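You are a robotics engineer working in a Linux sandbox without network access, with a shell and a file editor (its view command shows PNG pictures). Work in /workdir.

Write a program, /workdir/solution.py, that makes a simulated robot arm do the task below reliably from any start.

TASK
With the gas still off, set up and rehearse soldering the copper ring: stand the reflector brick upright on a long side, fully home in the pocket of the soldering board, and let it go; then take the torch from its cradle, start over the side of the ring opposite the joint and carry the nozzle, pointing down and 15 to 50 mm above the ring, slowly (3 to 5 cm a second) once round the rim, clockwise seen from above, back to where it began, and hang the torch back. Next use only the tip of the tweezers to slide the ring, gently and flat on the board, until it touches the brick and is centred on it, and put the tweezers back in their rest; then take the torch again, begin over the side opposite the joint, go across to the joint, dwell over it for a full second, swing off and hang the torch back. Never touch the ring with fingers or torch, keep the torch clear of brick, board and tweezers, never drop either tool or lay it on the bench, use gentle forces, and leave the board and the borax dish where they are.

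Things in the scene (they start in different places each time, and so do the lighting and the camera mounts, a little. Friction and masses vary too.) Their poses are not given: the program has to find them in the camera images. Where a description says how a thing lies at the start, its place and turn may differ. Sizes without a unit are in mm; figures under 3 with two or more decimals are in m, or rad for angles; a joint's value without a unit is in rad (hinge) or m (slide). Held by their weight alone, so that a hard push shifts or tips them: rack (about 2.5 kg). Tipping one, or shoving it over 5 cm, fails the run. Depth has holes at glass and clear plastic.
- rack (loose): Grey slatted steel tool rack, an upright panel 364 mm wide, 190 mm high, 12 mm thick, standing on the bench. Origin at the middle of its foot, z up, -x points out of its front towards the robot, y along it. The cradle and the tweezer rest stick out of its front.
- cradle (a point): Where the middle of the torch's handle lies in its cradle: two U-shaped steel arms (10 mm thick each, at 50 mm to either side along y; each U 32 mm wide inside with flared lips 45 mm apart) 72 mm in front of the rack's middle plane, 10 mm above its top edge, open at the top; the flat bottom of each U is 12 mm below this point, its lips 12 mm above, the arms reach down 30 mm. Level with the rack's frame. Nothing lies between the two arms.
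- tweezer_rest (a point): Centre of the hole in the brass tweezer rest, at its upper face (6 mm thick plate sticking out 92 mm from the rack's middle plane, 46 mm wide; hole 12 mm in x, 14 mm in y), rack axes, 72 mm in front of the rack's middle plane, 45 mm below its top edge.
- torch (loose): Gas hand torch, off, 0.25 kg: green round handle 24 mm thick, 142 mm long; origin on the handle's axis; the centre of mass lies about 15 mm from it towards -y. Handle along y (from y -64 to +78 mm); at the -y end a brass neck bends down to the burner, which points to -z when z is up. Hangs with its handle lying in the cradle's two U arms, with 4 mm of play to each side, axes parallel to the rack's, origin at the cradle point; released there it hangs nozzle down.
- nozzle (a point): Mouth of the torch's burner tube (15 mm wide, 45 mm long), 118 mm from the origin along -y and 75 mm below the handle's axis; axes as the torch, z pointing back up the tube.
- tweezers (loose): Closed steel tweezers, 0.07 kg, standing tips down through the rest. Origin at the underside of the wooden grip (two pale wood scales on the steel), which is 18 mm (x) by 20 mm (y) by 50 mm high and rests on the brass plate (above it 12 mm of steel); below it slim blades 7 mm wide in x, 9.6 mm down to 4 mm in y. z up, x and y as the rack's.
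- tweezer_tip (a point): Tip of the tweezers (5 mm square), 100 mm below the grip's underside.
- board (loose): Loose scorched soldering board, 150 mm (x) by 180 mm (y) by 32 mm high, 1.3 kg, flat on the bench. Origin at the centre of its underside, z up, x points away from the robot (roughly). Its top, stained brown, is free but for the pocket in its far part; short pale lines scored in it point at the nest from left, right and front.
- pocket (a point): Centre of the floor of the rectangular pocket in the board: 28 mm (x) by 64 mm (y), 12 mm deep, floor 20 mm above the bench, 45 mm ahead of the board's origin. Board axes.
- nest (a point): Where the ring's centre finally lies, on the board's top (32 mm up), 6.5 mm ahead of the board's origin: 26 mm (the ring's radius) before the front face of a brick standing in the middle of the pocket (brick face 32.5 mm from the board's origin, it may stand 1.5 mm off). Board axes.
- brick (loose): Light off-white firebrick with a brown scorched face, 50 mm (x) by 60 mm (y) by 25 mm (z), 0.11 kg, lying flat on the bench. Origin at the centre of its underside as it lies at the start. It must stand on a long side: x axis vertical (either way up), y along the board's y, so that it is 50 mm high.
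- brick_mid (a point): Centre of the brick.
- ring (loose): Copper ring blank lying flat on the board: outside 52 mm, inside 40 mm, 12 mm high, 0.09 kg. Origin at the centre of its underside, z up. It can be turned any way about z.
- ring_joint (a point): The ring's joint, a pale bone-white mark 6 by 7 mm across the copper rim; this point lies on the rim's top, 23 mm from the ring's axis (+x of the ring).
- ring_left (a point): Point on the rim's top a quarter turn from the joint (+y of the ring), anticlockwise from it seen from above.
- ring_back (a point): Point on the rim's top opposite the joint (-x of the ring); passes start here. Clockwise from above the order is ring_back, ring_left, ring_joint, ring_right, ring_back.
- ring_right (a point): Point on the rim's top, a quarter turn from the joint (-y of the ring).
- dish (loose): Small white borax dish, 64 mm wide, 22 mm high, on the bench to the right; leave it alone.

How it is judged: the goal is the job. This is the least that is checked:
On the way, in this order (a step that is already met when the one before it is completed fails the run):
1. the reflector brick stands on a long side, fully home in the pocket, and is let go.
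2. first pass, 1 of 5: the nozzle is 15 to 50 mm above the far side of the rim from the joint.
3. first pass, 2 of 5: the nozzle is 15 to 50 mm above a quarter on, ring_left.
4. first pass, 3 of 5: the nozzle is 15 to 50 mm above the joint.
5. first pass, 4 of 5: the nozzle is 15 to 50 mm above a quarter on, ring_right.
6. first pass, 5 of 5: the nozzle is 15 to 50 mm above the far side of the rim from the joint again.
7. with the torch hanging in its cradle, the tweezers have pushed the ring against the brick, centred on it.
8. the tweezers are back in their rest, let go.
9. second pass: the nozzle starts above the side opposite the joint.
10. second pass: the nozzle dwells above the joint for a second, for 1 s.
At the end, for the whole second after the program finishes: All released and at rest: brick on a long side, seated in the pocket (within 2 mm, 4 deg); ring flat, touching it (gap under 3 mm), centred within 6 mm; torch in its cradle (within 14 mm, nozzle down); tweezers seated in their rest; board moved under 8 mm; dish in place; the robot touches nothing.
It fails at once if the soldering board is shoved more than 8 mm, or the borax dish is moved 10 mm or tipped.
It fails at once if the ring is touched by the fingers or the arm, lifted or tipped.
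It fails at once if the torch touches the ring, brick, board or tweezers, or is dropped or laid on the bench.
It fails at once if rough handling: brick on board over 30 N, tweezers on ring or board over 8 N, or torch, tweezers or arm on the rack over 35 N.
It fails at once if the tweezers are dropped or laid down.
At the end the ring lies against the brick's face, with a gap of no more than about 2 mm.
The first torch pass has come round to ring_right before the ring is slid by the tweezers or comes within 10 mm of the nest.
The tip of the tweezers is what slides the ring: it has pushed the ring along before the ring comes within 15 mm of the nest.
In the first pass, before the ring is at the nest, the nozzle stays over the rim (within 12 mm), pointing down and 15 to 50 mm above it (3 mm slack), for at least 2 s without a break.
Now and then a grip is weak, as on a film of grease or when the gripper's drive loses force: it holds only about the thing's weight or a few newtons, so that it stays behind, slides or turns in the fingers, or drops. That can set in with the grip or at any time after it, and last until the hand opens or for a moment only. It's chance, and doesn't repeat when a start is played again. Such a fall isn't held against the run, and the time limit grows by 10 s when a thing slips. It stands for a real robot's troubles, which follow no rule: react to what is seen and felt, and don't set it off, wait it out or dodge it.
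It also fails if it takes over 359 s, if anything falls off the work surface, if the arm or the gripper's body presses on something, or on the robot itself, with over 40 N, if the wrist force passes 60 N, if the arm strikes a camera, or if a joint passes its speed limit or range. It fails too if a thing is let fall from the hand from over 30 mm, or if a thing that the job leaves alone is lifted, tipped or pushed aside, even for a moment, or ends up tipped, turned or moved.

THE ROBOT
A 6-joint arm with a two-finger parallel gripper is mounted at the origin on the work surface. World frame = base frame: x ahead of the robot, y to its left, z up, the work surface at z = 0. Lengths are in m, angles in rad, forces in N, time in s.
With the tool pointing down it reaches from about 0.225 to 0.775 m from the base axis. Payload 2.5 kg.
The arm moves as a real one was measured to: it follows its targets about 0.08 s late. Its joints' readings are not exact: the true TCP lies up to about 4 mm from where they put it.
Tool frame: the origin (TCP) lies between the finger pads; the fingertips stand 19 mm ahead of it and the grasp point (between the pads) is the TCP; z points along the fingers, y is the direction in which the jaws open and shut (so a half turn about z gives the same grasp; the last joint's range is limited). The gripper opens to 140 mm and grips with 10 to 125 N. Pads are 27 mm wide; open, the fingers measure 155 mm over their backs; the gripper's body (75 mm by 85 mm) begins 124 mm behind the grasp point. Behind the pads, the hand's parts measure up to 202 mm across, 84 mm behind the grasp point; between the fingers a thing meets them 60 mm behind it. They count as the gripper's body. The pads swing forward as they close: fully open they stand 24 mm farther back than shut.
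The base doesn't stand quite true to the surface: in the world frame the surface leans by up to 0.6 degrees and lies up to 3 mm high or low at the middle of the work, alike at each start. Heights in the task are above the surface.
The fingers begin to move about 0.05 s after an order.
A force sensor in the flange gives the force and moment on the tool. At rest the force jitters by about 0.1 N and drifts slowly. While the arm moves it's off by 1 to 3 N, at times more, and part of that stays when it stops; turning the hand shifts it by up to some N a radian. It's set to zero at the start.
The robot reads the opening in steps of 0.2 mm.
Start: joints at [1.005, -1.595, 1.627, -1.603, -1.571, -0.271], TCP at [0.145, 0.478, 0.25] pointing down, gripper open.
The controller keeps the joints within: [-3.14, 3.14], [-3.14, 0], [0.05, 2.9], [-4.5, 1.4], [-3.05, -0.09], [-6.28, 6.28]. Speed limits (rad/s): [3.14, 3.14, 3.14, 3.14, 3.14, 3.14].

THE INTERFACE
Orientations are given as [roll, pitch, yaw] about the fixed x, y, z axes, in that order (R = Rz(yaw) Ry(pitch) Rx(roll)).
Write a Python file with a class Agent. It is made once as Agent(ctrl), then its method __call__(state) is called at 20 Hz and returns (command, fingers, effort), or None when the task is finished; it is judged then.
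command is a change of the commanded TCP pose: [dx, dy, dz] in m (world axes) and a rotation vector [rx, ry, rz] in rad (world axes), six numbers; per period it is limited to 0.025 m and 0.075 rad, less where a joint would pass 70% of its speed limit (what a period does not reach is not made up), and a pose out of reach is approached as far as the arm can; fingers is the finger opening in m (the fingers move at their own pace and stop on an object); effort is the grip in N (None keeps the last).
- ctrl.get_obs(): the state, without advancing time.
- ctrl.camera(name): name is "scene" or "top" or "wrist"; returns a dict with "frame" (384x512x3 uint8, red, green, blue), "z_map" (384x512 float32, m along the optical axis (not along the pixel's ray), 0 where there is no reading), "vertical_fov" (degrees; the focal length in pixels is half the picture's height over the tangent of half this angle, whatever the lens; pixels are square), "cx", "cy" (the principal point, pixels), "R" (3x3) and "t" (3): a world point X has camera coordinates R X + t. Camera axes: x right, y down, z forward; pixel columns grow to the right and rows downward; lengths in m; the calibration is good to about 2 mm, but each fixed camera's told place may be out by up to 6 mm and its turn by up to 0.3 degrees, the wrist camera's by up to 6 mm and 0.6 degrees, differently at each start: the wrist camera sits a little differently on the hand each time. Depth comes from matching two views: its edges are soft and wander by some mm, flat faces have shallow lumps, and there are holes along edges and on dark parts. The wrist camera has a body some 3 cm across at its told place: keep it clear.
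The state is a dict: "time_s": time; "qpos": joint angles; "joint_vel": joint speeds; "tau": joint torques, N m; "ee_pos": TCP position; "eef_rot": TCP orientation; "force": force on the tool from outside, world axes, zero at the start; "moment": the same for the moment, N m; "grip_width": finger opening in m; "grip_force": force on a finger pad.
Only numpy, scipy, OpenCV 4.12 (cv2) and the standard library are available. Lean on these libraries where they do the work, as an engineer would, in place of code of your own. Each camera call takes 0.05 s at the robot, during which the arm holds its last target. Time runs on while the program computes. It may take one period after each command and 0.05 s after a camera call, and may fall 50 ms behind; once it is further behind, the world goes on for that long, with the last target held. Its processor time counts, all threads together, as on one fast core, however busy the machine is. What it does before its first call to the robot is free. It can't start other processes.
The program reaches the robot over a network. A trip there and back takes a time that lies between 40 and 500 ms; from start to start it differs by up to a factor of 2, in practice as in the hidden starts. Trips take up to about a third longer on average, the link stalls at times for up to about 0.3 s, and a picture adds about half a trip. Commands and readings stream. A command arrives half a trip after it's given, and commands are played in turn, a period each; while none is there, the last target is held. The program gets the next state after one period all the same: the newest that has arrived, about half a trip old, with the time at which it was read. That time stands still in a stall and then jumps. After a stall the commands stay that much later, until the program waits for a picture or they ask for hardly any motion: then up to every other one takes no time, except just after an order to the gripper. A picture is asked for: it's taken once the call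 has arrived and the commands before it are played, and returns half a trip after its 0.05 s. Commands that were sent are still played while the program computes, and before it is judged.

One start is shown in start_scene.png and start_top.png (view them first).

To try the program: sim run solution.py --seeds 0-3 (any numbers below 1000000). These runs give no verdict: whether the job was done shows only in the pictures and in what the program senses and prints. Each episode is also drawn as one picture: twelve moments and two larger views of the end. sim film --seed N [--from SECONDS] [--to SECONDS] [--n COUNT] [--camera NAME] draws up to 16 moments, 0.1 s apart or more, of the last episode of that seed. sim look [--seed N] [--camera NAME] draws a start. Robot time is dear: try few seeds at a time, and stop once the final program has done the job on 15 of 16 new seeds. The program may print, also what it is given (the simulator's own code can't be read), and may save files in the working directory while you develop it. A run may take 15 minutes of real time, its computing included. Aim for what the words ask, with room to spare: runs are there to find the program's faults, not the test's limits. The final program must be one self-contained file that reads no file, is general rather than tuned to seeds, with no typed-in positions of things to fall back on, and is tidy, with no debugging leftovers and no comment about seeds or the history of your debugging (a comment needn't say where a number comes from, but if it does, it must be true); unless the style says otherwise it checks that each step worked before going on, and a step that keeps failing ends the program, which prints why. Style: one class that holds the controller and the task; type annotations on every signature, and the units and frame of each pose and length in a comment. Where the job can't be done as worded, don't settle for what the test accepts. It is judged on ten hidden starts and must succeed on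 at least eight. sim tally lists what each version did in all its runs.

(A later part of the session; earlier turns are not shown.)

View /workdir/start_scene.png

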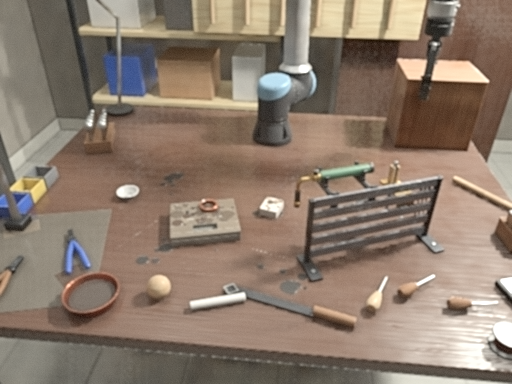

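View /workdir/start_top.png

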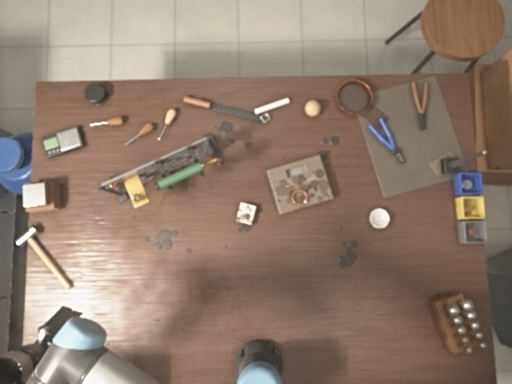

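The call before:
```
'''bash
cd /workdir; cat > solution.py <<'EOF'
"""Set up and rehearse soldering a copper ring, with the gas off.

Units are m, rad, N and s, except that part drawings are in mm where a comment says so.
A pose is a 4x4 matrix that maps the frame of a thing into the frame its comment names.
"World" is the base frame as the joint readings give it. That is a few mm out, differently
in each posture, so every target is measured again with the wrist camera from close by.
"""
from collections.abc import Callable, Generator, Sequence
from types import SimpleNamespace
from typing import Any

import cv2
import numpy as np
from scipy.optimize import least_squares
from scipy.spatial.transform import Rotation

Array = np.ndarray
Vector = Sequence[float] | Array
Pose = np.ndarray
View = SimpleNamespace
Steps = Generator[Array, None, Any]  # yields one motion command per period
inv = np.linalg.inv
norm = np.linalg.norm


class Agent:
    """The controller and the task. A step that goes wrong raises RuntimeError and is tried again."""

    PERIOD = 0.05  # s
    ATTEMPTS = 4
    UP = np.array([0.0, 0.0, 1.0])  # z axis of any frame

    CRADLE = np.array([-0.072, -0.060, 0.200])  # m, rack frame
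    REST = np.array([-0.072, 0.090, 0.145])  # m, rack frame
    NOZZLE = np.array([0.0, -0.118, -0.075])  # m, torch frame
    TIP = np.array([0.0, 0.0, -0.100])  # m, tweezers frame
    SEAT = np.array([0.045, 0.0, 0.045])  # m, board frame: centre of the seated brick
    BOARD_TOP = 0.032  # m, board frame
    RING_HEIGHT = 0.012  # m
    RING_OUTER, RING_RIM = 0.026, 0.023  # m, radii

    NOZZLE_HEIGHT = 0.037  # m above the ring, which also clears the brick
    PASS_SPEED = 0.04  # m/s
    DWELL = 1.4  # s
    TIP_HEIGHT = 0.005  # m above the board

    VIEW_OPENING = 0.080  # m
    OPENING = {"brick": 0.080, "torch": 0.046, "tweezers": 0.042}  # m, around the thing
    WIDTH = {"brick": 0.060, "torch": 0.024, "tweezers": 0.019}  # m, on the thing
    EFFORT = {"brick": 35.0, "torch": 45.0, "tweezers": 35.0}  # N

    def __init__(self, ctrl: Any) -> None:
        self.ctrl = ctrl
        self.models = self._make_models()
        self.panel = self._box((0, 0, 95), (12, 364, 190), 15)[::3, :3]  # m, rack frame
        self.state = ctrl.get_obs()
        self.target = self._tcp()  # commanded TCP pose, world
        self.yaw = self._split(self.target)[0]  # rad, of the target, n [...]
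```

View /workdir/pics/a.png

```text
[ 519.24 -209.8     3.01    0.      0.     -8.01] [569.56 190.24 202.04   0.28   0.    13.29]
[ 514.98 -142.39   -7.24    0.      0.     -7.58] [582.27 274.05 193.31  -1.03   0.    22.73]
[ 534.95 -111.93   -0.7     0.      0.     -4.93] [585.56 208.58 197.09   0.28   0.    13.87]
[ 517.66 -161.86   -1.9     0.      0.      1.34] [562.76 244.13 195.16  -0.95   0.    18.75]
[ 533.87 -106.53    8.11    0.      0.      8.63] [601.59 222.99 205.65   0.43   0.    15.05]
[ 556.04 -142.37    4.51    0.      0.     20.69] [591.17 187.84 200.08   0.83   0.    20.95]
[ 548.48 -153.41    1.63    0.      0.      8.27] [497.02 268.28 200.05  -0.04   0.    16.24]
[474.11 -86.17   3.13   0.     0.    10.67] [529.01 256.84 200.48  -0.96   0.    20.73]
0.8255777359008789 [ 3.   -0.94  1.06 -0.46  0.26  0.28] 1.002186235753806
board0 [ 510.51 -211.59    2.11   -0.14    0.77   -8.81] 0.9349112426035503 [-24.55   1.79  32.     0.     0.   -28.  ] 0.9014084507042254
board1 [ 510.51 -211.72    2.18   -0.11    0.88   -8.91] 0.9285714285714286 [-24.74   1.77  32.     0.     0.   -28.  ] 0.9393939393939394
board5 [ 510.57 -211.51    2.14   -0.22    0.91   -8.84] 0.9404761904761905 [-24.98   1.69  32.     0.     0.   -28.  ] 0.967741935483871
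board_low [ 510.62 -211.37    2.04   -0.04    0.82   -8.78] 0.9588744588744589 [-24.69   1.79  32.     0.     0.   -28.  ] 0.9722222222222222
board_t [ 510.99 -210.39    0.46    0.31    0.78   -8.94] 0.8695652173913043 [-24.8    1.89  32.     0.     0.   -28.  ] 0.9027777777777778
brick [420.99  28.23  15.4   -1.71   0.12 -86.92] 0.8344370860927153
brick [421.3   29.11  15.59  -1.01   0.12 -87.22] 0.9614457831325302
brick2 [421.37  28.89  15.47  -0.81  -0.41 -87.15] 0.9187675070028011
brick_t [420.68  31.2   15.57  -0.68   0.35 -86.66] 0.9511627906976744
torch3 rack [616.31 253.48   1.61  -0.1    1.07  14.46] 0.7370517928286853 0.2754385471343994
      torch [ 0.14  5.8  -0.4  -0.05  0.2  -0.09] 0.7648809523809523
      tweezers [ 0.78 -0.14 -0.09  0.69 -0.24  6.52] 0.6688311688311688
torch4 rack [616.71 253.68   1.65  -0.07   0.75  14.15] 0.8156182212581344 0.2255840301513672
      torch [ 0.99  5.74 -0.09  0.12  0.79  0.2 ] 0.8029411764705883
      tweezers [ 3.19 -0.96  1.65 -1.14 -4.88 -7.32] 0.6349206349206349
tw0 rack [617.97 254.     2.86   0.05   0.45  14.04] 0.8065268065268065 0.24667906761169434
      torch [ 0.9   6.08  0.19 -0.08 -1.25  0.22] 0.7835051546391752
      tweezers [-0.15  0.32 -0.46  0.64  0.09 -1.19] 0.8103448275862069
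tw1 rack [617.25 254.32   2.6    0.04   0.77  14.37] 0.6836158192090396 0.33702945709228516
      torch [-0.19  5.56 -0.2  -0.05 -0.53 -0.  ] 0.8142414860681114
      tweezers [-0.17 -2.12 -1.   -1.49 -0.61 -6.25] 0.5271317829457365
torch0 rack [616.88 253.26   1.79   0.08   0.95  14.27] 0.6362038664323374 0.34667110443115234
      torch [-0.27  5.2  -0.27 -0.11  0.22  0.26] 0.7176470588235294
      tweezers [-1.    0.68 -0.87  0.19 -0.86  6.25] 0.6682027649769585
0.7543160915374756 [ 2.33  4.57  0.01 -0.14  0.29  0.25] 0.9965449106627853
board0 [ 509.93 -151.23    1.85   -0.23    0.93   -7.17] 0.9257142857142857 [-40.1   -3.87  32.     0.     0.   -86.  ] 0.9722222222222222
board1 [ 510.01 -151.26    1.81   -0.14    0.75   -7.15] 0.934819897084048 [-40.37  -3.83  32.     0.     0.   -85.  ] 0.9444444444444444
board5 [ 509.9  -151.13    1.88   -0.25    0.75   -7.12] 0.929553264604811 [-40.09  -3.81  32.     0.     0.   -86.  ] 0.9291338582677166
board_low [ 510.06 -150.94    1.86   -0.12    0.81   -7.16] 0.9434628975265018 [-39.78  -3.8   32.     0.     0.   -87.  ] 0.9930555555555556
board_t [ 510.51 -149.95    0.27   -0.03    0.78   -7.35] 0.9355932203389831 [-40.73  -3.97  32.     0.     0.   -81.  ] 0.9767441860465116
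brick [461.43 111.01  14.92  -1.3   -0.44 -73.96] 0.8708609271523179
brick [461.35 112.09  15.33  -0.69   0.15 -74.02] 0.7341040462427746
brick2 [461.57 111.86  15.36  -0.5    0.09 -74.05] 0.8924731182795699
brick_t [460.25 114.2   15.47  -0.92   0.72 -73.88] 0.9675174013921114
torch3 rack [624.22 340.98   1.77   0.03   0.49  24.88] 0.7374749498997996 0.3019874095916748
      torch [ 0.51 -0.16  0.11  0.21 -1.78 -0.03] 0.7440476190476191
      tweezers [-0.31  0.24  0.85  1.05  0.27  2.06] 0.6717557251908397
torch4 rack [629.31 342.24   2.22   0.05  -0.05  23.07] 0.7405405405405405 0.2532477378845215
      torch [-0.82 -1.11  0.5   0.07  0.62  1.85] 0.8309037900874635
      tweezers [-5.14 -0.26  1.57  0.35 -2.01  1.57] 0.7866666666666666
tw0 rack [624.82 356.83   2.74   0.21   0.52  25.1 ] 0.4 0.2517127990722656
      torch [-7.07  0.41  0.49 -0.14  5.28 -0.2 ] 0.6995073891625616
      tweezers [-3.39  9.59  1.17 12.2  -2.34  3.46] 0.037037037037037035
tw1 rack [619.42 347.21  -2.43   3.05   1.24  24.99] 0.4669187145557656 0.3270835876464844
      torch [-0.96  4.57  7.61 -3.02  2.1   0.17] 0.8302469135802469
      tweezers [-1.41 -0.22 -0.91 -3.13 -0.48 -1.4 ] 0.6293103448275862
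torch0 rack [622.97 340.83   1.55   0.14   0.95  25.08] 0.6524064171122995 0.3221397399902344
      torch [-0.75  0.38  0.13 -0.25  0.05 -0.22] 0.7444444444444445
      tweezers [-0.11  1.22 -0.38  1.21  0.65  6.47] 0.7165354330708661
0.5967583656311035 [ 4.03 -0.78 -1.77  0.2   0.1  -0.12] 0.9985296959762582
board0 [ 522.57 -111.25    1.89    0.02    0.77    8.46] 0.9571428571428572 [ -22.63    7.29   32.      0.      0.   -113.  ] 0.9652777777777778
board1 [ 522.47 -111.35    2.04   -0.02    0.81    8.4 ] 0.907563025210084 [ -22.95    7.5    32.      0.      0.   -112.  ] 0.916030534351145
board5 [ 522.35 -111.25    2.     -0.02    0.79    8.5 ] 0.9303904923599321 [ -22.73    7.39   32.      0.      0.   -112.  ] 0.9310344827586207
board_low [ 522.74 -110.99    1.98   -0.02    0.77    8.54] 0.972972972972973 [ -22.87    7.35   32.      0.      0.   -113.  ] 0.9305555555555556
board_t [ 522.85 -109.5     0.28    0.48    0.72    8.39] 0.8894009216589862 [ -22.83    7.31   32.      0.      0.   -112.  ] 0.9305555555555556
brick [448.36  66.32  15.02  -1.66  -0.14 -79.62] 0.8316831683168316
brick [448.48  67.42  15.25  -1.17   0.23 -79.42] 0.9467312348668281
brick2 [448.56  67.25  15.22  -1.02  -0.02 -79.39] 0.9503311258278145
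brick_t [447.31  69.85  14.88  -1.51   0.19 -79.37] 0.9495412844036697
torch3 rack [646.47 289.71   1.26  -0.01   0.86  15.15] 0.7162426614481409 0.28208327293395996
      torch [-0.01  3.37  0.03 -0.12 -0.05 -0.06] 0.7877906976744186
      tweezers [ 0.42  0.37 -0.49  0.42 -0.16 -3.41] 0.6771653543307087
torch4 rack [646.42 289.97   1.33   0.04   0.85  14.88] 0.8401727861771058 0.2340865135192871
      torch [ 0.41  3.86  0.01 -0.16  0.66  0.31] 0.8216374269005848
      tweezers [ 0.87 -0.12  1.    0.73 -4.26 -3.2 ] 0.6635514018691588
tw0 rack [646.88 289.68   2.56  -0.05   0.65  14.88] 0.8036951501154734 0.2525758743286133
      torch [ 0.87  3.75 -0.35  0.53  1.25  0.42] 0.8195876288659794
      tweezers [-0.99 -0.12 -0.26  0.07  0.66  0.45] 0.8347826086956521
tw1 rack [648.05 290.11   2.72  -0.09   0.61  15.19] 0.693609022556391 0.33805298805236816
      torch [-0.98  3.47 -0.32  0.02  0.38 -0.08] 0.8466257668711656
      tweezers [-2.02  0.02 -0.24  0.17  1.25  1.08] 0.7478260869565218
torch0 rack [647.79 289.82   1.45  -0.     0.64  15.27] 0.6838365896980462 0.33762192726135254
      torch [-1.09  2.66 -0.02 -0.32 -0.1  -0.08] 0.7699115044247787
      tweezers [-0.98  0.82 -0.8   0.35  0.08 -0.25] 0.7818181818181819
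```

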